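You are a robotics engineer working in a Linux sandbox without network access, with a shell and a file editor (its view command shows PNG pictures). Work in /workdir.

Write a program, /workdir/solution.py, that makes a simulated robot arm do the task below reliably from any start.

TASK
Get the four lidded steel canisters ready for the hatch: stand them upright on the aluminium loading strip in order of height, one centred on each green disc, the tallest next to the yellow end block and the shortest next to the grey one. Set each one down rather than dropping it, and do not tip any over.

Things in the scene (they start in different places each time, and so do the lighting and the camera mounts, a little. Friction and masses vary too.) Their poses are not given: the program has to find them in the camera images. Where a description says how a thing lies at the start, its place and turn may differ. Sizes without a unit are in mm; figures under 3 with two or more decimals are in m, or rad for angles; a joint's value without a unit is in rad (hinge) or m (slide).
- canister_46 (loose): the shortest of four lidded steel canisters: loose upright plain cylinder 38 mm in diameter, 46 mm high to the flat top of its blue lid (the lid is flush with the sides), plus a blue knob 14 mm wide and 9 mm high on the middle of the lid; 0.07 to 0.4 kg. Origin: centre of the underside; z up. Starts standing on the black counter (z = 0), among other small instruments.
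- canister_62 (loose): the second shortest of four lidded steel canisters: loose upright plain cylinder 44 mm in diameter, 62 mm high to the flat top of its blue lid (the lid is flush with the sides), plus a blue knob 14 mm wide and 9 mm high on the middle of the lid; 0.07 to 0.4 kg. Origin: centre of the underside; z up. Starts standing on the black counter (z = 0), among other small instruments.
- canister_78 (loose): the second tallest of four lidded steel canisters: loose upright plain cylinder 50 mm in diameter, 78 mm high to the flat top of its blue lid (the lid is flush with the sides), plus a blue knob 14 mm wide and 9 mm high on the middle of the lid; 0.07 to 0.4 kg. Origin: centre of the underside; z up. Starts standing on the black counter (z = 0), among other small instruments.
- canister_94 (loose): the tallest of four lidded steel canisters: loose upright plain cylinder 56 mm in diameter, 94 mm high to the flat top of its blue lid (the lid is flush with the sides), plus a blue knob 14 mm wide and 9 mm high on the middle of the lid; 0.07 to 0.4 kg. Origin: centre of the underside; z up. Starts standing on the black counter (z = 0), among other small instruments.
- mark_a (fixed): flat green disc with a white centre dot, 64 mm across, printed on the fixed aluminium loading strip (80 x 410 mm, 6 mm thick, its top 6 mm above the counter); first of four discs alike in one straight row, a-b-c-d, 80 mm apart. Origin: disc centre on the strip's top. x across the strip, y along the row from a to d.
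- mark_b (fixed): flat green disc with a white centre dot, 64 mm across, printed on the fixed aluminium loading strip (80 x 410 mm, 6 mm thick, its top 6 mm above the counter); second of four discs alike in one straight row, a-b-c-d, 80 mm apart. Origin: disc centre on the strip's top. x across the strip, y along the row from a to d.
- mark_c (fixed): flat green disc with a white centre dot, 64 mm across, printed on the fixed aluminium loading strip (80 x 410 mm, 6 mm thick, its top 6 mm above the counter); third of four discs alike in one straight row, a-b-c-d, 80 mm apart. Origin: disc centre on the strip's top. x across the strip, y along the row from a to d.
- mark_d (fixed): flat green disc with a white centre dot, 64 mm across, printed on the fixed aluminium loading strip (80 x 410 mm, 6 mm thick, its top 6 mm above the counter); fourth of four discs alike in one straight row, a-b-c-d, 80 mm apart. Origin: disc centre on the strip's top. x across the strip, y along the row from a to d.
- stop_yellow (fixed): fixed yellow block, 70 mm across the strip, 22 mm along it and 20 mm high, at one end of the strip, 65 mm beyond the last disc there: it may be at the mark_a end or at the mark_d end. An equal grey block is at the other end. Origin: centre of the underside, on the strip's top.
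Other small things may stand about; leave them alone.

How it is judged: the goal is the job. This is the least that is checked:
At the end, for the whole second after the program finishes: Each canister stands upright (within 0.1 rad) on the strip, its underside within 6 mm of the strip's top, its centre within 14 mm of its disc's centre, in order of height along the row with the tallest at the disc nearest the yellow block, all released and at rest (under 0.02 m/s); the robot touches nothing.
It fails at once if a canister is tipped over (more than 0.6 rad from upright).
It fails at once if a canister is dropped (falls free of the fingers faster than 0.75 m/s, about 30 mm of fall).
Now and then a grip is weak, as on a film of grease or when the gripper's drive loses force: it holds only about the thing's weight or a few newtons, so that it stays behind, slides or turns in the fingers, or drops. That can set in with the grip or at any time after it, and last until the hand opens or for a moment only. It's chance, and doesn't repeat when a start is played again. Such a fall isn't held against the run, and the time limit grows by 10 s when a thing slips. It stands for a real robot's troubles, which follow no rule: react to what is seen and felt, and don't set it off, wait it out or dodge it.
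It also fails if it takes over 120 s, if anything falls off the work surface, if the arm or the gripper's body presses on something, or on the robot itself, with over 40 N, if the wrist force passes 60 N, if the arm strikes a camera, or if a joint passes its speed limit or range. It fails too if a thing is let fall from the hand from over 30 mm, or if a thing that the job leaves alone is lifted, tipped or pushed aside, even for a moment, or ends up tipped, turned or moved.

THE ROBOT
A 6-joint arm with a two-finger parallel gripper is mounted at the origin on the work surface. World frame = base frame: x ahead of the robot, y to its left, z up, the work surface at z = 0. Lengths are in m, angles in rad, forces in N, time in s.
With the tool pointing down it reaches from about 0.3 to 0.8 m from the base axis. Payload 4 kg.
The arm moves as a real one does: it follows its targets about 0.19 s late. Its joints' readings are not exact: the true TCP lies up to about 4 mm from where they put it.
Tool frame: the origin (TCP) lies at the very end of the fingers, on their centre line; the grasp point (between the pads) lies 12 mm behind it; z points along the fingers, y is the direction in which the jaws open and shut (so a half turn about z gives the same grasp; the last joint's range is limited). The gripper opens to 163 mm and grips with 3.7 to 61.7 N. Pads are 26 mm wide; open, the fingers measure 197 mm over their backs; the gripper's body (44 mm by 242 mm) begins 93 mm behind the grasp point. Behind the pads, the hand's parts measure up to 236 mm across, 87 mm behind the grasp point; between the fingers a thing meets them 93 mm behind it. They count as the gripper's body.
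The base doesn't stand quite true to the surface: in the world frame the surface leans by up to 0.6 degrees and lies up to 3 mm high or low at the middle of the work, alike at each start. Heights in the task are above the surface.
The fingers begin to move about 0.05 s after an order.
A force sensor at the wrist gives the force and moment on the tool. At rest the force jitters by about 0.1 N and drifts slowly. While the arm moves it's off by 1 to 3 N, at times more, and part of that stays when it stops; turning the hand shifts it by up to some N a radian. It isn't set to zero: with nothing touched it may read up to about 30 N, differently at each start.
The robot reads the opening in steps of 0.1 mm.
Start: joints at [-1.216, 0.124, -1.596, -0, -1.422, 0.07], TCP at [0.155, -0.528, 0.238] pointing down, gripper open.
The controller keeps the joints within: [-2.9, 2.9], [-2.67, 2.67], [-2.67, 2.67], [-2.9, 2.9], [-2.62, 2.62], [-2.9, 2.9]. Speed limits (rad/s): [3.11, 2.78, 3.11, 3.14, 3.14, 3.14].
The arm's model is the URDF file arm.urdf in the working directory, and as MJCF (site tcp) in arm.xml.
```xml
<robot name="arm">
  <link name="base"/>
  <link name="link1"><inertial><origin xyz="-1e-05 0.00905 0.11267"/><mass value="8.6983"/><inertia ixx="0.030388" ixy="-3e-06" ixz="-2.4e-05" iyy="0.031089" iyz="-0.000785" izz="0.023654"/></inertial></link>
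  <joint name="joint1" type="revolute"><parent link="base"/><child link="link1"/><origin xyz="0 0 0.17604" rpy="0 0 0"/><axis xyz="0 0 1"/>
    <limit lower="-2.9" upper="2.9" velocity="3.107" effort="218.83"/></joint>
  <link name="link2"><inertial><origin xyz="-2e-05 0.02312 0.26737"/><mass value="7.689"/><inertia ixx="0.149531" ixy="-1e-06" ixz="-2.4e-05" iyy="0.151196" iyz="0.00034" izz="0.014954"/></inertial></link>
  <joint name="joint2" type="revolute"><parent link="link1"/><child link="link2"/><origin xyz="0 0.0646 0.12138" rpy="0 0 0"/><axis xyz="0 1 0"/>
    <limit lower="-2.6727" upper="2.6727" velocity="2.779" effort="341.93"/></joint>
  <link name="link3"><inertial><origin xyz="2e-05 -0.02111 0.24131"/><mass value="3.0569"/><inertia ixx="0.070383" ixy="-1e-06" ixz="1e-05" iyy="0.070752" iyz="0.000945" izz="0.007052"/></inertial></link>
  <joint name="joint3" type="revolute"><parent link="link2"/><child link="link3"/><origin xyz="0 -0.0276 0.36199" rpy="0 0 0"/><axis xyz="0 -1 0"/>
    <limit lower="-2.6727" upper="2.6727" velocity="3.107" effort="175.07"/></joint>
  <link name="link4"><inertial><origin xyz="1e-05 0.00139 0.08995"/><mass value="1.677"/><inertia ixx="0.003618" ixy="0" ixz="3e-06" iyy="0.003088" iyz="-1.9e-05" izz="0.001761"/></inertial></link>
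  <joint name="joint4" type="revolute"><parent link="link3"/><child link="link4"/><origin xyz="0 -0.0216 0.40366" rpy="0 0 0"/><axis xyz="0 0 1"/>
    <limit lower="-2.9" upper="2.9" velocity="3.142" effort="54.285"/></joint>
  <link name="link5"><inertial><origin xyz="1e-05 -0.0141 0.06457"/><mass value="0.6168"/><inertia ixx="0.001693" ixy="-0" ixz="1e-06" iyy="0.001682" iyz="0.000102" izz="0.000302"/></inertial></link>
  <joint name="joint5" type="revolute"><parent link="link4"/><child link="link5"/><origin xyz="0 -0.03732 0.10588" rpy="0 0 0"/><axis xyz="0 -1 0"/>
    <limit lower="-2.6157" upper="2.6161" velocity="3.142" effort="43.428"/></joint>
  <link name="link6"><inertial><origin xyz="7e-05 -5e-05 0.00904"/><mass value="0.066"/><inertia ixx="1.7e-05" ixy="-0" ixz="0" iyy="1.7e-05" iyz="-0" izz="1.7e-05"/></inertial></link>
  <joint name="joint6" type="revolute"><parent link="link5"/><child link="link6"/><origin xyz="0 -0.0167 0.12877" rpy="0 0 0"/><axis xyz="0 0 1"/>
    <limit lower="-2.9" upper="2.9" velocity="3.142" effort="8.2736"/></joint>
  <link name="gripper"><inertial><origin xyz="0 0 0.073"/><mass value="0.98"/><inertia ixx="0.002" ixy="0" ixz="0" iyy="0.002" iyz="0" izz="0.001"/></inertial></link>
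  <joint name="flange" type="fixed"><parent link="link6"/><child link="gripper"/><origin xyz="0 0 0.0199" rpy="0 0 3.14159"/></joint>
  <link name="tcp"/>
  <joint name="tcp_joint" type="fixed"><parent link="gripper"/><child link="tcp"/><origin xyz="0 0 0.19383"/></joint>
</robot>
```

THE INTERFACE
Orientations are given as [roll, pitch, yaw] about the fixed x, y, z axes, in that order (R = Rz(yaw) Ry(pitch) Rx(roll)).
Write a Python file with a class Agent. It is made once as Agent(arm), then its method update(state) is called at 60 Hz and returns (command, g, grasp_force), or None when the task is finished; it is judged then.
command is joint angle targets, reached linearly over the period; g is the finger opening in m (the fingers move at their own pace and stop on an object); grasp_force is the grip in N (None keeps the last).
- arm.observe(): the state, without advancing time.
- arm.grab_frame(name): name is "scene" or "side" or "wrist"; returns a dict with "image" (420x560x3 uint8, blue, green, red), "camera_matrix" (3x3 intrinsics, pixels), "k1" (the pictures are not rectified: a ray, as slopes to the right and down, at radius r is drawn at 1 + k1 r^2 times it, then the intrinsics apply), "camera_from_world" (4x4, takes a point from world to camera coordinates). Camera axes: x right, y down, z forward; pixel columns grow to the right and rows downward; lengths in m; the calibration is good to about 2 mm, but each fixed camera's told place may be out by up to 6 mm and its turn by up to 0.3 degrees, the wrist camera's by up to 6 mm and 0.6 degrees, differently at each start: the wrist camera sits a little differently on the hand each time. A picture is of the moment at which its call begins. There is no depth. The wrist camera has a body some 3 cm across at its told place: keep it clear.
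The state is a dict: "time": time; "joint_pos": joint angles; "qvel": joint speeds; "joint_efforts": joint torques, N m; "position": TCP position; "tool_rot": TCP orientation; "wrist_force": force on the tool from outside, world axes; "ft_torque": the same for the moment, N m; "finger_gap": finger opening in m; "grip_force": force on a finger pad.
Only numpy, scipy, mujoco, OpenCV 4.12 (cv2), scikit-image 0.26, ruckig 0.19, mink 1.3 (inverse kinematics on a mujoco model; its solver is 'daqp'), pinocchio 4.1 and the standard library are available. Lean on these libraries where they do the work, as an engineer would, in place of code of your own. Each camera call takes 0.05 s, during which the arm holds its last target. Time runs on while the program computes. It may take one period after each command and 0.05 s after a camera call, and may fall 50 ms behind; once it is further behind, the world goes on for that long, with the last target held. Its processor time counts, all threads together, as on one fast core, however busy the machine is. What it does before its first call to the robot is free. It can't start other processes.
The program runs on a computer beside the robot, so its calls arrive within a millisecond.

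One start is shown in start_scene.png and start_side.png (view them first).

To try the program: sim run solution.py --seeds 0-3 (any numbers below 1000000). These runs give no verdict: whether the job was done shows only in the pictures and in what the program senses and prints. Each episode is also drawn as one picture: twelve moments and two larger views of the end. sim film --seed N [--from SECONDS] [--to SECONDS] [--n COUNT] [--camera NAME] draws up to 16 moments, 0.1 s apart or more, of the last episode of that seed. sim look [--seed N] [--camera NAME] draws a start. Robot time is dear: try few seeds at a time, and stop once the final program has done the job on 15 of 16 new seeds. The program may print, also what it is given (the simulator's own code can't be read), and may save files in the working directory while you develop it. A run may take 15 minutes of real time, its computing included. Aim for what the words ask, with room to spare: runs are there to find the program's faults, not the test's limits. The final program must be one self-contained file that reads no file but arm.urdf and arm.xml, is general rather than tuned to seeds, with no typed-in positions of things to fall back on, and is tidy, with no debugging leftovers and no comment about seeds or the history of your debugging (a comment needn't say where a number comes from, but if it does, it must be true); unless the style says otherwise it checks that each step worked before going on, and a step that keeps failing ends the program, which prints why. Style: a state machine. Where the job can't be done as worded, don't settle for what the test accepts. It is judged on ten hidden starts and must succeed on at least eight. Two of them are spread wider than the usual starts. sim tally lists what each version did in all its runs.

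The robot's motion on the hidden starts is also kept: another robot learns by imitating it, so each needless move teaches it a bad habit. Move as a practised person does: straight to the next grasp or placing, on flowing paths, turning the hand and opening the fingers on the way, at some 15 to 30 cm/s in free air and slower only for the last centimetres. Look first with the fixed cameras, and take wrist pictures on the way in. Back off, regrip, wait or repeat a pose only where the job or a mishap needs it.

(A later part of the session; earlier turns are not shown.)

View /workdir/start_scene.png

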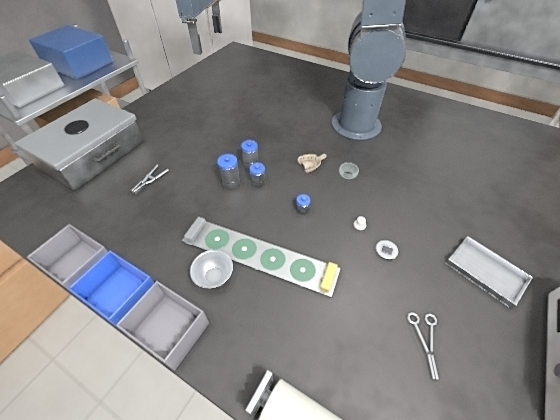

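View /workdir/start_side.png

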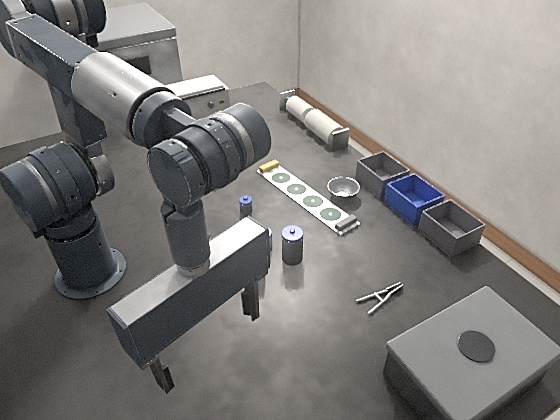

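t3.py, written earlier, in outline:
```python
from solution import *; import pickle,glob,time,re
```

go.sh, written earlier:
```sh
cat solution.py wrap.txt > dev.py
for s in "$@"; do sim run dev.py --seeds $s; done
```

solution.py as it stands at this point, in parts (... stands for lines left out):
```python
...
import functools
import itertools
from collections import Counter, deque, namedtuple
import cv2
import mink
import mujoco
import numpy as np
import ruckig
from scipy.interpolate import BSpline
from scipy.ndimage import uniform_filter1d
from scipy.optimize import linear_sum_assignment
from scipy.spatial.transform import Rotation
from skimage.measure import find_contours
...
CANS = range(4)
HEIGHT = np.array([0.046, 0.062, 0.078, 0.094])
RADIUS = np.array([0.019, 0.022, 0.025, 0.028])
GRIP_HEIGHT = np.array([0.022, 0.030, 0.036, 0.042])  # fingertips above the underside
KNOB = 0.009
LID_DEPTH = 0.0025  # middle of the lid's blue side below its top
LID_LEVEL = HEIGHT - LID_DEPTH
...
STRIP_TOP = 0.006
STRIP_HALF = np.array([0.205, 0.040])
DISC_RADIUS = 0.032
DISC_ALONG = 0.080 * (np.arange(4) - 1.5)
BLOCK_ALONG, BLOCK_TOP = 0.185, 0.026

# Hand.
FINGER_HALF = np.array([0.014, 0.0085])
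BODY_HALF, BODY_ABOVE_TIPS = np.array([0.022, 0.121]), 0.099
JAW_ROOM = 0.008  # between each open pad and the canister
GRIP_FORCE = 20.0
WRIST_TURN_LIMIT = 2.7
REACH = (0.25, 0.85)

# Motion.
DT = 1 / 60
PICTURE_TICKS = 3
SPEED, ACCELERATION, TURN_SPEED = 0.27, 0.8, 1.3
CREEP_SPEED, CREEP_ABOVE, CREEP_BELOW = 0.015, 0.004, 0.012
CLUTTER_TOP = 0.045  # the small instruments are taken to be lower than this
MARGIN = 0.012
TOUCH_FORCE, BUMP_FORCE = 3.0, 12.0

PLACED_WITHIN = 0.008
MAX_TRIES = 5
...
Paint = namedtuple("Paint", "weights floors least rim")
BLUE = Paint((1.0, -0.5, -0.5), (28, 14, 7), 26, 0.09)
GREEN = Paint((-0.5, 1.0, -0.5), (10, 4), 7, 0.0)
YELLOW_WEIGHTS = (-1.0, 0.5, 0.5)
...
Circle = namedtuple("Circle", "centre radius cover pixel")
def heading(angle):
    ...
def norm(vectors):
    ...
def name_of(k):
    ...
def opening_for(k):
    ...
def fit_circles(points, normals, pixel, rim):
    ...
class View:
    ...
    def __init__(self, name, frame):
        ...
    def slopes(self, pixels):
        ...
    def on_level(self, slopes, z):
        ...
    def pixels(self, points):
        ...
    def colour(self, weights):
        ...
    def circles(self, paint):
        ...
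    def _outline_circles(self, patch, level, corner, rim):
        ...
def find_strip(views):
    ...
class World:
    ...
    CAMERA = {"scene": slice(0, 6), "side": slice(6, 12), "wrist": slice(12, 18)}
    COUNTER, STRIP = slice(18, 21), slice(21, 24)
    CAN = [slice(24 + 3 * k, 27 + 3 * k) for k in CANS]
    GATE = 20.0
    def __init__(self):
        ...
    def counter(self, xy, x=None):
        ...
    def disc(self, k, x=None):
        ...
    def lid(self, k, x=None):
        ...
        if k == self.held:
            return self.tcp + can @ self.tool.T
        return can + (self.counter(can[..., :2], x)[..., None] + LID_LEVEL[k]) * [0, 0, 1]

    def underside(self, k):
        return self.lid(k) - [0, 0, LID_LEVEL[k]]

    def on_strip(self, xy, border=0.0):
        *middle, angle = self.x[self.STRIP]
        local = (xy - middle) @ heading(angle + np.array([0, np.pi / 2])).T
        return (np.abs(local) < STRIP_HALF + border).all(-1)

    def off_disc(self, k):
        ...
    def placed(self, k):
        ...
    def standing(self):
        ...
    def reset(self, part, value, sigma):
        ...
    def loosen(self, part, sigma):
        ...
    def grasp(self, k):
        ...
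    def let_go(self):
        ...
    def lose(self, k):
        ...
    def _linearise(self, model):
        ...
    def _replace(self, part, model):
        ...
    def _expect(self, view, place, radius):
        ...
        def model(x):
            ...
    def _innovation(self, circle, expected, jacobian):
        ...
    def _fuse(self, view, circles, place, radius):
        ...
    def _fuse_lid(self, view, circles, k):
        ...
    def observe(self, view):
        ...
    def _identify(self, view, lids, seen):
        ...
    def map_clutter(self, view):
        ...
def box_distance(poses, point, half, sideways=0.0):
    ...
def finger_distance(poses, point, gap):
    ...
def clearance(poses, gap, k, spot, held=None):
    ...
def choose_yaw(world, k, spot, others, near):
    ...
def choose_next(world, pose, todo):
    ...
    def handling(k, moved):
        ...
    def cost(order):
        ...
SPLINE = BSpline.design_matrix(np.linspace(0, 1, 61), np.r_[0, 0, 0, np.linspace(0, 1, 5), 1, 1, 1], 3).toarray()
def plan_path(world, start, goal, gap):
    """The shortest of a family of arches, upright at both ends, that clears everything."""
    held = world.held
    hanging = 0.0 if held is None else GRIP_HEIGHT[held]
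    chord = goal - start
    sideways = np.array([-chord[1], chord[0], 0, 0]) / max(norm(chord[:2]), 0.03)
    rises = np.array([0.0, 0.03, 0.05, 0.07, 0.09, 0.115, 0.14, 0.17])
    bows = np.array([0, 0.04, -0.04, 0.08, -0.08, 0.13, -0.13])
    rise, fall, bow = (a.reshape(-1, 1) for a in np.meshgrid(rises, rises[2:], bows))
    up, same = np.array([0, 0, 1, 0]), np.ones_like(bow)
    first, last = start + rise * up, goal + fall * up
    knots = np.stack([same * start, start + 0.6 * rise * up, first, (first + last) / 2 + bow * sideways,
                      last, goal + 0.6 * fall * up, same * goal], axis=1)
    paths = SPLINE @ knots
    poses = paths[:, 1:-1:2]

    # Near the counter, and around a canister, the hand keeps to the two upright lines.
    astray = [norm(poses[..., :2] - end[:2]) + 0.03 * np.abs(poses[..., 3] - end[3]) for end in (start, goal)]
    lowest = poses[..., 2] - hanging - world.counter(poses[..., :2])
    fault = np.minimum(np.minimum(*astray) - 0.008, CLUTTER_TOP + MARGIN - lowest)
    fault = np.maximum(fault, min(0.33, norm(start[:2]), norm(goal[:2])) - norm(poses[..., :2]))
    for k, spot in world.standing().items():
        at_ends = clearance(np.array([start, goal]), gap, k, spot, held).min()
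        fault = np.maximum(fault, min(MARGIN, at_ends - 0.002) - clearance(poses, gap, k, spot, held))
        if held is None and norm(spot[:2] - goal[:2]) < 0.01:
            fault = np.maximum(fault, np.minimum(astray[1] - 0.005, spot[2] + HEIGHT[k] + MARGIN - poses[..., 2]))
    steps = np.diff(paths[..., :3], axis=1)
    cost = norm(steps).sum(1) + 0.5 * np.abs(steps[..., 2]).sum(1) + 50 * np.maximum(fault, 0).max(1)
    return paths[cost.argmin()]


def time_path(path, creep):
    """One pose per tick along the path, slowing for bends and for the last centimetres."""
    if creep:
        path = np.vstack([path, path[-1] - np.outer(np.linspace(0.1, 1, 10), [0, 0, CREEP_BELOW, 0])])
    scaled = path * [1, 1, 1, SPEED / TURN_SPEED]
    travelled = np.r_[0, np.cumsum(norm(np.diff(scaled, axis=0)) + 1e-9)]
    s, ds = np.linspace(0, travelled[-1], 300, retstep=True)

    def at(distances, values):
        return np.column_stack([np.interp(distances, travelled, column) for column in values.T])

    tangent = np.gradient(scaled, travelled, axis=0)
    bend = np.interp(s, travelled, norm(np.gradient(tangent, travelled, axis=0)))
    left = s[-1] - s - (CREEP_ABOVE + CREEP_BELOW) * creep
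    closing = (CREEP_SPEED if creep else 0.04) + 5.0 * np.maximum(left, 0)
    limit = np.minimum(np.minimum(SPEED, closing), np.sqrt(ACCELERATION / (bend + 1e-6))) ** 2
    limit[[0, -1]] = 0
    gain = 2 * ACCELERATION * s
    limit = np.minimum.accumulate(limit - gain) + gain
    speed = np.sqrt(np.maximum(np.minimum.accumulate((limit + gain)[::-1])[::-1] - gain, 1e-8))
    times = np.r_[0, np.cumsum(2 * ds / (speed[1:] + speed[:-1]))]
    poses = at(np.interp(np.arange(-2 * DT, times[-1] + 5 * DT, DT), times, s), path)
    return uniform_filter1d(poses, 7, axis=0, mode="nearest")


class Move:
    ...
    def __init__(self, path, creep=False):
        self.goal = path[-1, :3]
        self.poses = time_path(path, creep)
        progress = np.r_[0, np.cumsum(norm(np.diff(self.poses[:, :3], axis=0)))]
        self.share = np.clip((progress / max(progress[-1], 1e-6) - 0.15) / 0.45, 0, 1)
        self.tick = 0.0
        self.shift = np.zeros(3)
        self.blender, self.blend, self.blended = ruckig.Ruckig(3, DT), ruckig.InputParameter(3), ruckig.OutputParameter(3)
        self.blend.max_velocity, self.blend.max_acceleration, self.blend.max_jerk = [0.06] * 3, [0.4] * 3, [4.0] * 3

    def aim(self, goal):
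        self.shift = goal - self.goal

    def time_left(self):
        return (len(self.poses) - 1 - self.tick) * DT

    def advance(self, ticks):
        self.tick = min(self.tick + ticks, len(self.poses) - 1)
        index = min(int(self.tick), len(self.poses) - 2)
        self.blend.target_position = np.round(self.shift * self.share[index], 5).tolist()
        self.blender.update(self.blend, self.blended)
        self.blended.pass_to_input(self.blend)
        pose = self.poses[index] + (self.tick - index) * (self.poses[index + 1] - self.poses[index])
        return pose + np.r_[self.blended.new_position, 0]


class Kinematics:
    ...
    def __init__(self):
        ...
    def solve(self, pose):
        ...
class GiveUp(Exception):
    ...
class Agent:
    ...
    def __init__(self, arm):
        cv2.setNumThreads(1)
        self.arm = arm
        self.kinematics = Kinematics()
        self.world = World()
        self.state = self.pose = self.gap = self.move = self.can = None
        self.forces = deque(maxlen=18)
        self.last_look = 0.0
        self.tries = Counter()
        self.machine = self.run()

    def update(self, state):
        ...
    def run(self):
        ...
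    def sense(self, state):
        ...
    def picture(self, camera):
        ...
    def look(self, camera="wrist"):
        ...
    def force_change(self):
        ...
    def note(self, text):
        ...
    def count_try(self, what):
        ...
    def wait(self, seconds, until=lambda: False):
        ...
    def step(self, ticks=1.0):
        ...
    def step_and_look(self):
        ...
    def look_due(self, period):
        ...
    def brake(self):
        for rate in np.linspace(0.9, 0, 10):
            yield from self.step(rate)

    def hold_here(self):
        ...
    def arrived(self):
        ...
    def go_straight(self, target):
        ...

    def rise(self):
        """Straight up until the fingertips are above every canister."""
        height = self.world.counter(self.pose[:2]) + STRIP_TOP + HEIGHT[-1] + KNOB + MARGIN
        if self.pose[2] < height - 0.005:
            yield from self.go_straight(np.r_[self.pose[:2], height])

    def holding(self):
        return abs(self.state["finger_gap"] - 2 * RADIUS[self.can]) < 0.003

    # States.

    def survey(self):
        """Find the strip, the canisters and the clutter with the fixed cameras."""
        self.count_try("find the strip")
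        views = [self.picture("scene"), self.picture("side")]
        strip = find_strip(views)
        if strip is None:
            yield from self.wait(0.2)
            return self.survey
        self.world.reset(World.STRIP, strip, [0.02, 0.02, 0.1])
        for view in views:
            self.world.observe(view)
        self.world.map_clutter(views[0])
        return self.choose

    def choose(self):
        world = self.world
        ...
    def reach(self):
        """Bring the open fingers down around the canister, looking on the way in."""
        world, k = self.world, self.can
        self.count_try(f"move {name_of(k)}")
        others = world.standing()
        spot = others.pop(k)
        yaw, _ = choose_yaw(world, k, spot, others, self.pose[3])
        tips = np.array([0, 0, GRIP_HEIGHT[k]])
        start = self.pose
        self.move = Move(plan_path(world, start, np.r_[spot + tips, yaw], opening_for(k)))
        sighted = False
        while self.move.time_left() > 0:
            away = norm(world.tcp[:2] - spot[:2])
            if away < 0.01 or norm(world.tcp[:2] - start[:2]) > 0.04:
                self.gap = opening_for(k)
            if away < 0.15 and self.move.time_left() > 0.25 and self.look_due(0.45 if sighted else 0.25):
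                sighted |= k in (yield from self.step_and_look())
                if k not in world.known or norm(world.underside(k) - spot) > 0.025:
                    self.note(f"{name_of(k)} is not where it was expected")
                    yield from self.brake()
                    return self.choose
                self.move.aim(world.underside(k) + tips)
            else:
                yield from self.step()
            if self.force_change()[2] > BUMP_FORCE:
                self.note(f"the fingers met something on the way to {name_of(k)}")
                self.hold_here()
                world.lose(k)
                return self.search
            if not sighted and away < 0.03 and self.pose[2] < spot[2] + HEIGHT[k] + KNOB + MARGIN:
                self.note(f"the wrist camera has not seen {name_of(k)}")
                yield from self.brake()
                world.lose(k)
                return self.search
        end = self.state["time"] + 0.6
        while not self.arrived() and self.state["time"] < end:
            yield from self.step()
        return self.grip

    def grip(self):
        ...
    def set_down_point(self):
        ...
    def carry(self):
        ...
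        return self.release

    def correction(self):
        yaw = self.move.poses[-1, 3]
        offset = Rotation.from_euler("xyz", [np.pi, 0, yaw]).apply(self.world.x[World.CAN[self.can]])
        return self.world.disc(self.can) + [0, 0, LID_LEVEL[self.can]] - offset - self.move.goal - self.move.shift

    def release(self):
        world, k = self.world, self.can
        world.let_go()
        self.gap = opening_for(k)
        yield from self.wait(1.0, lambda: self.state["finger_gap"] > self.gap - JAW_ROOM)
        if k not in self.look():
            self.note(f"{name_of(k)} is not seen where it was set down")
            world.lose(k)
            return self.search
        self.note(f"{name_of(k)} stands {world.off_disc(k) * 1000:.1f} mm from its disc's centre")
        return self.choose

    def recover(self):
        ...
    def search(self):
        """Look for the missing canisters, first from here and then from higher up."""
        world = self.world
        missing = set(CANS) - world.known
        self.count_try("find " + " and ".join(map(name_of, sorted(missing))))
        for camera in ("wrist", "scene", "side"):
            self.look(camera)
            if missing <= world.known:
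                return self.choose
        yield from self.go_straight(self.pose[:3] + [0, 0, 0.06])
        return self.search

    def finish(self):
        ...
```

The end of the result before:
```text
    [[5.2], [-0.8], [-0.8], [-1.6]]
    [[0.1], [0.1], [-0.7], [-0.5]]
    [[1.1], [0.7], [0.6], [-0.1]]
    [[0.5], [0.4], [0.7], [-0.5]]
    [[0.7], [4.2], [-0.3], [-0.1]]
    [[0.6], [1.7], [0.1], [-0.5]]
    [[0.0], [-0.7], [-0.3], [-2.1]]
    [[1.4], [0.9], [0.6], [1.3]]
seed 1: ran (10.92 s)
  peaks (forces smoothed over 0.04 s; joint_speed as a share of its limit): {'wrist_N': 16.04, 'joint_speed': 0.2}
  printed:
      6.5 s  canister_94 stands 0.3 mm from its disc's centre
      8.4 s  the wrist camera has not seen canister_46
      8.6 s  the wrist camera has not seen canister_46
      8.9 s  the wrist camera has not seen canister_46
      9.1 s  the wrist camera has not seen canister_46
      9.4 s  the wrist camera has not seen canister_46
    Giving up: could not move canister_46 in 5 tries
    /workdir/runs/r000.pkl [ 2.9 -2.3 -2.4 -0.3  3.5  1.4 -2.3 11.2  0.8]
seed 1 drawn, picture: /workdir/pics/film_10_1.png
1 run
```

```bash
cd /workdir; cat > show.py <<'E'
from t3 import *; import sys
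log,frames,ev=pickle.load(open(sys.argv[1],'rb'))
a,b=(float(x) for x in sys.argv[2:4]) if len(sys.argv)>3 else (0,999)
ims=[]
for n,st,f,x,held,known in frames:
    if a<=st['time']<=b:
        v=View(n,f); im=draw(v); cv2.putText(im,'%.2f z%.0f'%(st['time'],st['position'][2]*1000),(5,25),0,.9,(0,255,255),2); ims.append(cv2.resize(im,(392,294),interpolation=cv2.INTER_AREA))
ims=ims[:25]
while len(ims)%5: ims.append(0*ims[0])
cv2.imwrite('m.png',np.vstack([np.hstack(ims[i:i+5]) for i in range(0,len(ims),5)]))
E
cat > tr.py <<'E'
import pickle,sys,numpy as np
np.set_printoptions(precision=1,suppress=True,linewidth=200)
log,frames,ev=pickle.load(open(sys.argv[1],'rb'))
a,b,n=float(sys.argv[2]),float(sys.argv[3]),int(sys.argv[4])
for i in range(1,len(log),n):
    st,p,g,name,k=log[i]; s0=log[i-1][0]
    if a<=st['time']<=b: print('%.2f'%st['time'],name,k,st['position']*1000,(p[:3]-st['position'])*1000,'yaw%.2f v%.0f'%(p[3],1000*np.linalg.norm(st['position']-s0['position'])/(st['time']-s0['time'])),'F',st['wrist_force'],'gap %.1f gf %.1f'%(st['finger_gap']*1000,st['grip_force']))
E
python show.py runs/r000.pkl; python tr.py runs/r000.pkl 0 9 5
```

View /workdir/m.png

```text
0.12 reach 3 [ 154.5 -527.8  238.2] [ 0.1  0.1 -0.1] yaw-1.29 v0 F [ 1.6 -9.4 -4.3] gap 163.3 gf 0.0
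0.20 reach 3 [ 154.5 -527.8  238.2] [ 1.7  1.5 -0.6] yaw-1.29 v1 F [ 1.4 -9.5 -4.3] gap 163.3 gf 0.0
0.28 reach 3 [ 154.6 -527.8  238.2] [ 7.   5.8 -2.5] yaw-1.29 v2 F [ 1.4 -9.5 -4.2] gap 163.3 gf 0.0
0.37 reach 3 [ 156.2 -527.2  238.3] [14.8 13.2 -5.8] yaw-1.29 v41 F [  0.6 -10.1  -4.1] gap 163.3 gf 0.0
0.45 reach 3 [ 161.4 -523.9  236.8] [23.3 21.1 -9.1] yaw-1.29 v104 F [  0.2 -10.   -3.7] gap 163.3 gf 0.0
0.53 reach 3 [ 170.1 -516.1  233.2] [ 30.9  26.8 -11.2] yaw-1.29 v173 F [-0.9 -8.2 -3. ] gap 163.3 gf 0.0
0.62 reach 3 [ 182.4 -505.2  228.6] [ 35.3  29.9 -12.4] yaw-1.29 v224 F [-0.3 -8.4 -4.9] gap 163.3 gf 0.0
0.70 reach 3 [ 197.1 -492.9  223.7] [ 37.3  31.5 -13.3] yaw-1.29 v245 F [ 1.9 -9.7 -6.1] gap 163.3 gf 0.0
0.78 reach 3 [ 213.1 -479.8  218.5] [ 38.   32.2 -13.9] yaw-1.29 v262 F [ 1.5 -9.4 -5.7] gap 154.0 gf 0.0
0.87 reach 3 [ 229.6 -466.2  213. ] [ 38.3  32.6 -14.3] yaw-1.29 v266 F [ 1.  -9.1 -5.5] gap 138.8 gf 0.0
0.95 reach 3 [ 246.1 -452.5  207.3] [ 38.4  32.7 -14.4] yaw-1.29 v266 F [ 1.7 -9.3 -4.3] gap 122.6 gf 0.0
1.03 reach 3 [ 262.8 -438.6  201.4] [ 38.5  32.7 -14.5] yaw-1.29 v271 F [  0.2 -10.6  -2.4] gap 106.1 gf 0.0
1.12 reach 3 [ 279.5 -424.8  195.6] [ 38.4  32.7 -14.9] yaw-1.29 v269 F [  0.  -10.1  -4.9] gap 89.8 gf 0.0
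1.25 reach 3 [ 306.3 -402.5  186.2] [ 37.9  32.3 -16.6] yaw-1.29 v261 F [ 1.6 -9.1 -4.1] gap 73.4 gf 0.0
1.33 reach 3 [ 322.8 -389.3  181.1] [ 37.5  32.3 -20. ] yaw-1.29 v262 F [ 2.7 -9.4 -2.9] gap 72.3 gf 0.0
1.42 reach 3 [ 339.4 -375.9  174.8] [ 39.4  34.4 -27.7] yaw-1.29 v269 F [ 2.8 -9.5 -4.1] gap 72.0 gf 0.0
1.55 reach 3 [ 364.7 -355.2  160.6] [ 25.4  23.4 -30.8] yaw-1.29 v253 F [ 1.5 -8.  -3.7] gap 72.0 gf 0.0
1.63 reach 3 [ 377.4 -344.6  149.6] [ 16.9  18.  -37.9] yaw-1.29 v229 F [ 0.9 -7.7 -5.2] gap 72.0 gf 0.0
1.72 reach 3 [ 387.  -336.5  136.2] [  9.   13.  -46.2] yaw-1.29 v219 F [ 0.9 -9.6 -4.2] gap 72.0 gf 0.0
1.80 reach 3 [ 393.3 -330.6  119.4] [  3.2   7.6 -48.4] yaw-1.29 v233 F [ 0.7 -7.6 -2. ] gap 72.0 gf 0.0
1.88 reach 3 [ 396.1 -326.5  100. ] [  0.5   3.7 -42.8] yaw-1.29 v240 F [ 0.9 -7.7 -2.2] gap 72.0 gf 0.0
2.02 reach 3 [ 396.8 -323.2   71.4] [ -0.2   0.4 -27.4] yaw-1.29 v187 F [ 1.1 -9.2 -5.5] gap 72.0 gf 0.0
2.10 reach 3 [ 396.8 -322.4   58.8] [ -0.3   0.2 -19.8] yaw-1.29 v132 F [ 1.5 -8.9 -5. ] gap 72.0 gf 0.0
2.18 reach 3 [ 397.  -322.5   49.9] [ -0.5   0.3 -12.4] yaw-1.29 v93 F [ 2.4 -8.5 -5. ] gap 72.0 gf 0.0
2.27 reach 3 [ 396.9 -322.4   44. ] [-0.5  0.2 -6.5] yaw-1.29 v57 F [ 2.4 -9.2 -4.1] gap 72.0 gf 0.0
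2.35 reach 3 [ 396.8 -322.3   40.7] [-0.3  0.1 -3.3] yaw-1.29 v26 F [ 1.6 -9.  -4.3] gap 72.0 gf 0.0
2.43 grip 3 [ 396.9 -322.4   39.5] [-0.5  0.2 -2.1] yaw-1.29 v9 F [ 1.2 -9.5 -4.4] gap 71.3 gf 0.0
2.52 grip 3 [ 397.  -322.5   39.1] [-0.6  0.3 -1.6] yaw-1.29 v4 F [ 1.  -9.4 -3.5] gap 59.8 gf 0.5
2.65 carry 3 [ 397.1 -322.6   39. ] [-0.7  0.4 -0.4] yaw-1.29 v1 F [ 0.  -7.4  5.5] gap 55.7 gf 20.0
2.73 carry 3 [ 397.1 -322.5   39. ] [-0.6  0.4  4.5] yaw-1.29 v2 F [-0.  -7.5  5.4] gap 55.7 gf 20.0
2.82 carry 3 [ 397.1 -322.5   39. ] [-0.6  0.5 14.9] yaw-1.29 v3 F [  2.4 -10.1  -4.1] gap 55.7 gf 20.0
2.90 carry 3 [ 395.  -321.1   41. ] [ 1.6 -0.3 29. ] yaw-1.29 v63 F [ 0.9 -8.9 -7.6] gap 55.7 gf 20.0
3.03 carry 3 [ 392.9 -319.1   56.9] [ 5.   3.9 39.4] yaw-1.29 v158 F [ 1.7 -9.9 -7.5] gap 55.7 gf 20.0
3.12 carry 3 [ 395.2 -318.7   73.3] [ 4.6 12.3 33.2] yaw-1.29 v204 F [  2.6 -10.7  -5.9] gap 55.7 gf 20.0
3.20 carry 3 [ 397.4 -315.1   88.6] [ 5.4 23.4 25.1] yaw-1.29 v183 F [  3.1 -10.2  -7.6] gap 55.7 gf 20.0
3.28 carry 3 [ 400.2 -307.5  101.2] [ 6.8 35.9 17.2] yaw-1.29 v192 F [ 1.9 -9.6 -6.7] gap 55.7 gf 20.0
3.37 carry 3 [ 405.  -295.1  111.3] [ 6.7 45.3  9.7] yaw-1.29 v210 F [  0.4 -10.9  -6.9] gap 55.7 gf 20.0
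3.50 carry 3 [ 411.5 -265.   119.6] [ 8.1 50.3  3.4] yaw-1.29 v249 F [ 0.3 -9.4 -6.6] gap 55.7 gf 20.0
3.58 carry 3 [ 415.6 -244.3  122.2] [ 9.2 51.4  1.4] yaw-1.29 v261 F [  0.7 -10.3  -8.4] gap 55.7 gf 20.0
3.67 carry 3 [ 420.4 -222.7  123.9] [ 9.9 51.6  0. ] yaw-1.29 v268 F [ 0.4 -9.1 -7.8] gap 55.7 gf 20.0
3.75 carry 3 [ 425.6 -200.9  124.8] [10.6 51.5 -1. ] yaw-1.29 v269 F [ 4.2 -9.  -6.4] gap 55.7 gf 20.0
3.83 carry 3 [ 431.  -179.   125.4] [15.1 64.3 -1.8] yaw-1.29 v271 F [ 1.2 -9.1 -7.1] gap 55.7 gf 20.0
3.97 carry 3 [ 440.3 -144.2  125.5] [12.7 50.7 -2.3] yaw-1.29 v262 F [  0.3  -8.8 -10. ] gap 55.7 gf 20.0
4.05 carry 3 [ 446.3 -122.8  125.5] [13.9 50.4 -2.7] yaw-1.29 v267 F [ 2.1 -7.8 -5.8] gap 55.7 gf 20.0
4.13 carry 3 [ 451.6 -101.2  124.8] [16.4 49.9 -2.5] yaw-1.29 v267 F [ 1.8 -8.5 -6. ] gap 55.7 gf 20.0
4.22 carry 3 [457.2 -79.8 123.9] [18.9 49.5 -2. ] yaw-1.29 v267 F [  1.8 -10.3  -6.4] gap 55.7 gf 20.0
4.35 carry 3 [469.2 -45.9 123.4] [20.8 48.6 -2.2] yaw-1.29 v270 F [ 3.2 -9.6 -5. ] gap 55.7 gf 20.0
4.43 carry 3 [477.  -25.6 123. ] [21.8 48.1 -2. ] yaw-1.29 v264 F [ 1.5 -9.9 -5.4] gap 55.7 gf 20.0
4.52 carry 3 [485.3  -5.3 122.6] [22.7 47.8 -2.1] yaw-1.29 v264 F [ 2.7 -8.7 -5.3] gap 55.7 gf 20.0
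4.60 carry 3 [494.2  14.9 122.3] [23.6 47.8 -2.6] yaw-1.29 v266 F [  3.1 -10.3  -4.8] gap 55.7 gf 20.0
4.68 carry 3 [503.7  35.  121.9] [27.2 53.8 -3.6] yaw-1.29 v270 F [  2.5 -11.2  -7.1] gap 55.7 gf 20.0
4.82 carry 3 [520.1  67.5 120.8] [24.3 47.  -4.3] yaw-1.29 v265 F [ 1.1 -9.4 -6.8] gap 55.7 gf 20.0
4.90 carry 3 [530.1  87.2 119.7] [24.6 46.5 -4.6] yaw-1.29 v262 F [ 1.3 -9.1 -6.6] gap 55.7 gf 20.0
4.98 carry 3 [540.2 106.9 118.5] [24.8 45.9 -6.8] yaw-1.29 v265 F [  0.2 -10.9  -4.4] gap 55.7 gf 20.0
5.07 carry 3 [550.7 126.5 116.8] [ 23.   42.3 -10.6] yaw-1.29 v266 F [ 0.3 -9.8 -5.8] gap 55.7 gf 20.0
5.20 carry 3 [566.4 155.5 111. ] [ 15.1  27.5 -19. ] yaw-1.29 v240 F [ 1.5 -8.4 -5.6] gap 55.7 gf 20.0
5.28 carry 3 [572.7 168.8 104.4] [ 10.5  17.2 -24.7] yaw-1.29 v181 F [ 0.9 -9.7 -6.7] gap 55.7 gf 20.0
5.37 carry 3 [577.6 178.   95.2] [  6.1   8.9 -25.5] yaw-1.29 v158 F [ 1.6 -9.2 -6.4] gap 55.7 gf 20.0
5.45 carry 3 [580.1 183.   84.4] [  3.7   4.1 -21.2] yaw-1.29 v139 F [ 2.5 -8.7 -6.9] gap 55.7 gf 20.0
5.53 carry 3 [581.3 185.1  74.4] [  2.5   2.1 -15.6] yaw-1.29 v108 F [ 2.2 -9.1 -6.2] gap 55.7 gf 20.0
5.67 carry 3 [583.7 186.5  64.6] [ 0.2  0.6 -9.8] yaw-1.29 v54 F [ 1.8 -9.8 -6.9] gap 55.7 gf 20.0
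5.75 carry 3 [584.9 187.   61.2] [-1.  -0.4 -7.9] yaw-1.29 v36 F [ 1.8 -8.1 -6.6] gap 55.7 gf 20.0
5.83 carry 3 [585.2 187.2  58.5] [-1.3 -0.6 -6.5] yaw-1.29 v29 F [ 1.8 -9.3 -6.3] gap 55.7 gf 20.0
5.92 carry 3 [584.8 187.   56. ] [-0.9 -0.4 -5.2] yaw-1.29 v31 F [ 1.  -8.8 -6.7] gap 55.7 gf 20.0
6.00 carry 3 [584.4 186.9  53.8] [-0.5 -0.2 -4.3] yaw-1.29 v24 F [  0.6 -10.   -6. ] gap 55.7 gf 20.0
6.08 carry 3 [584.2 186.8  52. ] [-0.3 -0.1 -3.8] yaw-1.29 v22 F [ 2.2 -9.6 -5.9] gap 55.7 gf 20.0
6.17 carry 3 [584.2 186.8  50.5] [-0.3 -0.2 -3.5] yaw-1.29 v16 F [ 1.6 -9.5 -6.4] gap 55.7 gf 20.0
6.25 carry 3 [584.1 186.8  49. ] [-0.2 -0.1 -3.3] yaw-1.29 v19 F [ 1.4 -8.8 -5.8] gap 55.7 gf 20.0
6.33 carry 3 [584.  186.7  47.6] [-0.1 -0.1 -3.1] yaw-1.29 v22 F [ 1.1 -9.1 -6.8] gap 55.7 gf 20.0
6.42 release 3 [584.1 186.8  47.1] [-0.1 -0.1  0.1] yaw-1.29 v2 F [-3.6 -8.5 18.8] gap 55.7 gf 20.0
6.50 choose 0 [584.1 186.7  46.6] [-0.   0.   0.6] yaw-1.29 v13 F [ 1.3 -9.9 -5.3] gap 65.0 gf 0.0
6.63 reach 0 [584.1 186.7  46.6] [-0.1 -0.   2.1] yaw-1.29 v3 F [ 1.8 -9.3 -4.3] gap 71.5 gf 0.0
6.72 reach 0 [584.1 186.8  46.6] [-0.1 -0.   8.2] yaw-1.29 v2 F [ 1.7 -9.3 -4.1] gap 71.9 gf 0.0
6.80 reach 0 [583.  186.3  46.9] [ 1.   0.4 19.6] yaw-1.29 v31 F [ 1.4 -8.7 -5.8] gap 72.0 gf 0.0
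6.88 reach 0 [580.8 185.4  50.5] [ 2.7  1.6 32.9] yaw-1.29 v75 F [ 1.8 -9.4 -5.9] gap 72.0 gf 0.0
6.97 reach 0 [580.5 185.3  61. ] [ 0.9  2.7 40. ] yaw-1.29 v161 F [-0.4 -8.6 -4.4] gap 72.0 gf 0.0
7.05 reach 0 [581.7 186.4  77.8] [-4.8  4.  35.4] yaw-1.29 v220 F [ 2.9 -9.2 -5.2] gap 72.0 gf 0.0
7.13 reach 0 [581.9 188.3  95.4] [-12.9   6.1  24.6] yaw-1.29 v203 F [ 1.1 -7.5 -2.5] gap 72.0 gf 0.0
7.22 reach 0 [579.2 191.1 109.5] [-23.    9.8  13.4] yaw-1.29 v168 F [ 2.2 -9.3 -4.8] gap 72.0 gf 0.0
7.30 reach 0 [573.3 195.7 119.1] [-34.8  14.4   3.4] yaw-1.30 v144 F [  2.3 -11.3  -4.3] gap 72.0 gf 0.0
7.38 reach 0 [561.1 201.6 122.6] [-41.9  19.3  -2.9] yaw-1.31 v191 F [  1.  -10.2  -3.6] gap 72.0 gf 0.0
7.47 reach 0 [543.8 209.2 123.1] [-43.4  23.3  -7.1] yaw-1.31 v244 F [  2.9 -11.   -2. ] gap 72.0 gf 0.0
7.55 reach 0 [525.6 219.  121.7] [-43.4  26.  -10.2] yaw-1.32 v252 F [  0.7 -11.2  -3.8] gap 67.7 gf 0.0
7.63 reach 0 [507.3 230.2 119.2] [-42.5  28.2 -12.4] yaw-1.33 v263 F [  0.1 -10.   -4.1] gap 57.0 gf 0.0
7.72 reach 0 [489.3 242.3 115.5] [-40.8  30.6 -13.5] yaw-1.33 v265 F [ 1.9 -9.8 -3.3] gap 54.6 gf 0.0
7.80 reach 0 [471.9 255.4 111.1] [-38.7  33.2 -14.1] yaw-1.34 v266 F [ -0.2 -10.3  -1.7] gap 54.1 gf 0.0
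7.88 reach 0 [455.3 269.5 106.4] [-40.6  40.7 -16. ] yaw-1.35 v266 F [ 1.6 -8.7 -5. ] gap 54.1 gf 0.0
8.02 reach 0 [430.6 294.4  98.5] [-33.   38.4 -15.1] yaw-1.36 v261 F [ 0.4 -7.7 -2.4] gap 53.9 gf 0.0
8.10 reach 0 [416.9 310.7  94. ] [-31.5  39.8 -16.9] yaw-1.36 v265 F [-0.1 -9.  -3.4] gap 53.9 gf 0.0
8.18 reach 0 [404.1 328.3  89.7] [-33.9  45.4 -24.5] yaw-1.37 v268 F [ 1.2 -9.4 -4.9] gap 53.9 gf 0.0
8.32 reach 0 [384.4 354.4  79. ] [-19.2  26.8 -22.8] yaw-1.37 v240 F [-0.1 -9.3 -3.9] gap 53.9 gf 0.0
8.40 reach 0 [374.3 366.5  70.1] [-11.2  17.9 -25. ] yaw-1.37 v203 F [ 2.1 -9.2 -3.2] gap 53.9 gf 0.0
8.48 reach 0 [368.  375.5  60.6] [ -5.3   9.6 -21.3] yaw-1.37 v162 F [ 1.6 -8.  -5.4] gap 53.9 gf 0.0
8.62 reach 0 [364.  382.3  46.4] [-1.4  2.8 -7.7] yaw-1.37 v105 F [ 1.6 -8.1 -5.8] gap 53.9 gf 0.0
8.70 reach 0 [363.4 383.5  41.8] [-0.8  1.5 -2. ] yaw-1.37 v39 F [ 1.4 -9.4 -5.3] gap 53.9 gf 0.0
8.78 reach 0 [363.4 384.2  40.6] [-0.9  0.7 -0.2] yaw-1.37 v7 F [ 1.7 -9.2 -4.7] gap 53.9 gf 0.0
8.92 reach 0 [363.3 384.8  40.7] [-0.8  0.1  0.4] yaw-1.37 v6 F [ 1.  -9.2 -4.1] gap 53.9 gf 0.0
9.00 reach 0 [363.1 385.   40.7] [-0.8 -0.1  1.6] yaw-1.37 v3 F [ 1.3 -9.5 -4.2] gap 53.9 gf 0.0
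```

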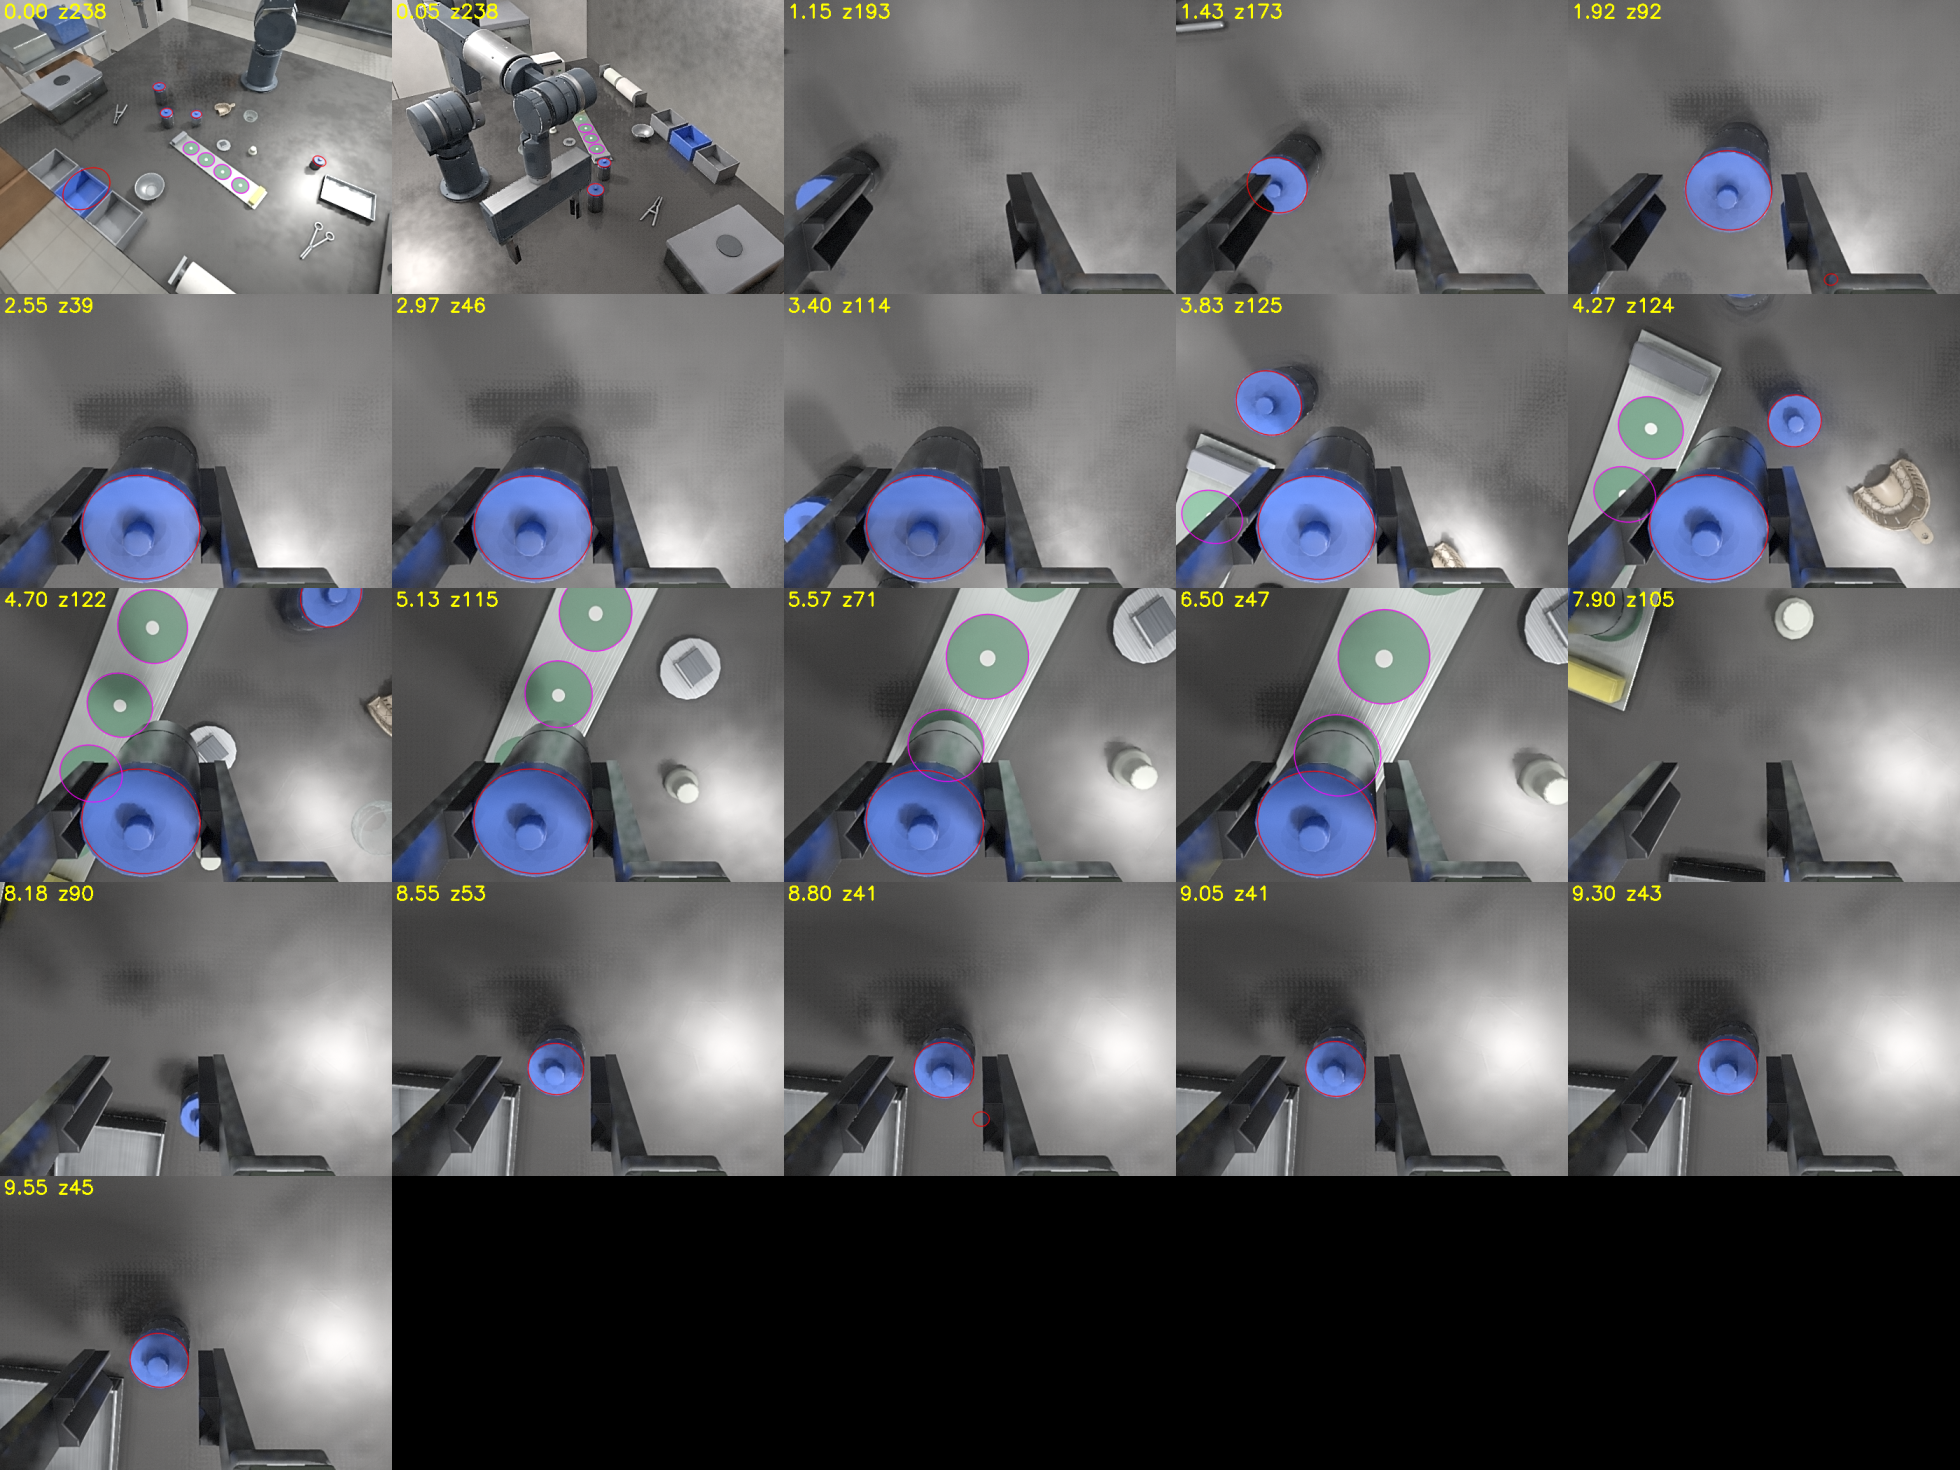

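```bash
cd /workdir; python - <<'E'
s=open('solution.py').read()
def rep(a,b):
    global s
    assert s.count(a)==1,(s.count(a),a)
    s=s.replace(a,b)
rep('''            fault = np.maximum(fault, np.minimum(astray[1] - 0.005, spot[2] + HEIGHT[k] + MARGIN - poses[..., 2]))
''','''            # Come down steeply, so that the lid shows between the fingers in good time.
            above = poses[..., 2] - spot[2] - HEIGHT[k]
            fault = np.maximum(fault, np.minimum(astray[1] - 0.004, MARGIN - above))
            fault = np.maximum(fault, np.minimum(astray[1] - 0.015, 0.045 - above))
''')
rep("closing = (CREEP_SPEED if creep else 0.04) + 5.0 * np.maximum(left, 0)","closing = np.sqrt(CREEP_SPEED ** 2 + 2 * SLOWING * np.maximum(left, 0))")
rep("SPEED, ACCELERATION, TURN_SPEED = 0.27, 0.8, 1.3","SPEED, ACCELERATION, SLOWING, TURN_SPEED = 0.27, 0.8, 0.25, 1.3")
rep("GRIP_FORCE = 20.0","GRIP_FORCE = 16.0")
rep("CREEP_SPEED, CREEP_ABOVE, CREEP_BELOW = 0.015, 0.004, 0.012","CREEP_SPEED, CREEP_ABOVE, CREEP_BELOW = 0.013, 0.004, 0.010")
rep('''    def time_left(self):''','''    def off_aim(self):
        return norm(self.shift[:2] - self.blended.new_position[:2])

    def time_left(self):''')
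rep('''        self.tick = 0.0
''','''        self.tick, self.rate = 0.0, 1.0
''')
rep('''    def advance(self, ticks):
        self.tick = min(self.tick + ticks, len(self.poses) - 1)
''','''    def throttle(self, go):
        """Ease off, or back to full pace."""
        self.rate = np.clip(self.rate + (0.07 if go else -0.1), 0, 1)

    def advance(self, ticks):
        self.tick = min(self.tick + ticks * self.rate, len(self.poses) - 1)
''')
rep('''        for rate in np.linspace(0.9, 0, 10):
            yield from self.step(rate)
''','''        while self.move.rate > 0:
            self.move.throttle(False)
            yield from self.step()
''')
a=s.index("        sighted = False\n"); b=s.index("    def release(self):")
s=s[:a]+'''        sighted, misses = False, 0
        while self.move.time_left() > 0:
            if norm(world.tcp[:2] - spot[:2]) < 0.01 or norm(world.tcp[:2] - start[:2]) > 0.04:
                self.gap = opening_for(k)
            entering = norm(self.pose[:2] - spot[:2]) < 0.03 and self.pose[2] < spot[2] + HEIGHT[k] + 0.025
            self.move.throttle(not entering or (sighted and self.move.off_aim() < JAW_ROOM / 2))
            wanted = self.lid_in_sight(k) or self.move.rate == 0
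            if wanted and self.move.time_left() > 0.2 and self.look_due(0.4 if sighted else 0.15):
                sighted |= k in (yield from self.step_and_look())
                misses += not sighted and self.move.rate == 0
                if k not in world.known or norm(world.underside(k) - spot) > 0.025 or misses > 1:
                    self.note(f"{name_of(k)} is not where it was expected")
                    yield from self.brake()
                    if not sighted:
                        world.lose(k)
                    return self.search
                self.move.aim(world.underside(k) + tips)
            else:
                yield from self.step()
            if self.force_change()[2] > BUMP_FORCE:
                self.note(f"the fingers met something on the way to {name_of(k)}")
                self.hold_here()
                world.lose(k)
                return self.search
        end = self.state["time"] + 0.6
        while not self.arrived() and self.state["time"] < end:
            yield from self.step()
        return self.grip

    def grip(self):
        k = self.can
        self.gap = 2 * RADIUS[k] - 0.02
        self.pose[2] = self.world.tcp[2] - 0.0005
        yield from self.wait(1.0, lambda: self.holding() and self.state["grip_force"] > 0.6 * GRIP_FORCE)
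        if not self.holding():
            self.note(f"the fingers closed to {self.state['finger_gap'] * 1000:.0f} mm on {name_of(k)}")
            return self.recover
        self.world.grasp(k)
        self.look()
        return self.carry

    def carry(self):
        """Take the canister to its disc and lower it until the strip is felt."""
        world, k = self.world, self.can
        yaw, _ = choose_yaw(world, k, world.disc(k), world.standing(), self.pose[3])
        goal = world.tcp_to_stand(world.disc(k), yaw)
        self.move = Move(plan_path(world, self.pose, np.r_[goal, yaw], 2 * RADIUS[k]), creep=True)
        while self.move.time_left() > 0:
            height, away = world.tcp[2] - goal[2], norm(world.tcp[:2] - goal[:2])
            if not self.holding():
                self.note(f"{name_of(k)} has slipped out of the fingers")
                yield from self.brake()
                return self.recover
            if away < 0.006 and self.force_change()[2] > (TOUCH_FORCE if height < 0.01 else BUMP_FORCE):
                self.pose[2] = world.tcp[2] + 0.001
                return self.release
            if (height > 0.02 or away > 0.02) and self.look_due(0.4):
                yield from self.step_and_look()
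                goal = world.tcp_to_stand(world.disc(k), yaw)
                self.move.aim(goal)
            else:
                yield from self.step()
        self.note(f"the strip was not felt under {name_of(k)}")
        return self.release

'''+s[b:]
rep('''    def on_strip(self''','''    def tcp_to_stand(self, spot, yaw):
        """Where the TCP must be for the held canister to stand at spot."""
        lid = Rotation.from_euler("xyz", [np.pi, 0, yaw]).apply(self.x[self.CAN[self.held]])
        return spot + [0, 0, LID_LEVEL[self.held]] - lid

    def on_strip(self''')
rep('''    def holding(self):''','''    def lid_in_sight(self, k):
        """Whether the wrist camera should see most of the lid, between or ahead of the fingers."""
        ray = (self.world.lid(k) - self.world.tcp) @ self.world.tool - self.eye
        x, y, _ = self.eye - ray * self.eye[2] / ray[2]
        between = abs(y) < self.state["finger_gap"] / 2 - 0.006 and x > -0.025
        return (between or x > 0.022) and x < 0.09 and abs(y - self.eye[1]) < 0.09

    def holding(self):''')
rep('''        self.world.map_clutter(views[0])
''','''        self.world.map_clutter(views[0])
        wrist = self.picture("wrist")
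        self.world.observe(wrist)
        self.eye = (wrist.pos - self.world.tcp) @ self.world.tool
''')
rep("self.move = self.can = None","self.move = self.can = self.eye = None")
rep('''        missing = set(CANS) - world.known
''','''        missing = set(CANS) - world.known
        if not missing:
            return self.choose
''')
open('solution.py','w').write(s)
E
bash go.sh 1 17 26
```

```text
seed 1: ran (27.45 s)
  peaks (forces smoothed over 0.04 s; joint_speed as a share of its limit): {'wrist_N': 17.17, 'joint_speed': 0.2}
  printed:
      6.8 s  canister_94 stands 0.3 mm from its disc's centre
     13.6 s  canister_46 stands 1.0 mm from its disc's centre
     18.9 s  canister_62 stands 0.4 mm from its disc's centre
     25.0 s  canister_78 stands 0.7 mm from its disc's centre
     26.1 s  all four canisters stand on their discs {0, 1, 2, 3} [np.float64(2.3), np.float64(1.2), np.float64(0.4), np.float64(1.2)]
    /workdir/runs/r001.pkl [ 3.1 -2.9 -2.5  4.4  1.2 -0.8 -2.3 12.7  0.2]
seed 1 drawn, picture: /workdir/pics/film_11_1.png
1 run
seed 17: ran (34.41 s, 0.16 s of it while the program computed)
  peaks (forces smoothed over 0.04 s; joint_speed as a share of its limit): {'wrist_N': 13.63, 'joint_speed': 0.28}
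  printed:
      6.3 s  canister_78 stands 0.1 mm from its disc's centre
      9.6 s  canister_94 has slipped out of the fingers
     13.5 s  canister_94 has slipped out of the fingers
     19.3 s  canister_94 stands 0.3 mm from its disc's centre
     25.3 s  canister_62 stands 0.2 mm from its disc's centre
     31.8 s  canister_46 stands 0.6 mm from its disc's centre
     33.0 s  all four canisters stand on their discs {0, 1, 2, 3} [np.float64(1.0), np.float64(1.4), np.float64(0.8), np.float64(0.1)]
    /workdir/runs/r002.pkl [  0.5   2.9   0.2   0.7  -4.1 -14.2  -0.7   8.2   5. ]
seed 17 drawn, picture: /workdir/pics/film_12_17.png
1 run
seed 26: ran (15.38 s)
  peaks (forces smoothed over 0.04 s; joint_speed as a share of its limit): {'wrist_N': 18.27, 'joint_speed': 0.27}
  printed:
      5.7 s  canister_46 stands 1.7 mm from its disc's centre
     11.0 s  canister_78 stands 1.2 mm from its disc's centre
     13.6 s  the fingers met something on the way to canister_94
     13.8 s  the fingers met something on the way to canister_94
     13.8 s  the fingers met something on the way to canister_94
     13.9 s  the fingers met something on the way to canister_94
     14.0 s  the fingers met something on the way to canister_94
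    Giving up: could not move canister_94 in 5 tries
    /workdir/runs/r003.pkl [-1.6 -1.  -1.9  9.3  9.2 -8.4 -3.2  4.8  0.7]
seed 26 drawn, picture: /workdir/pics/film_13_26.png
1 run
```

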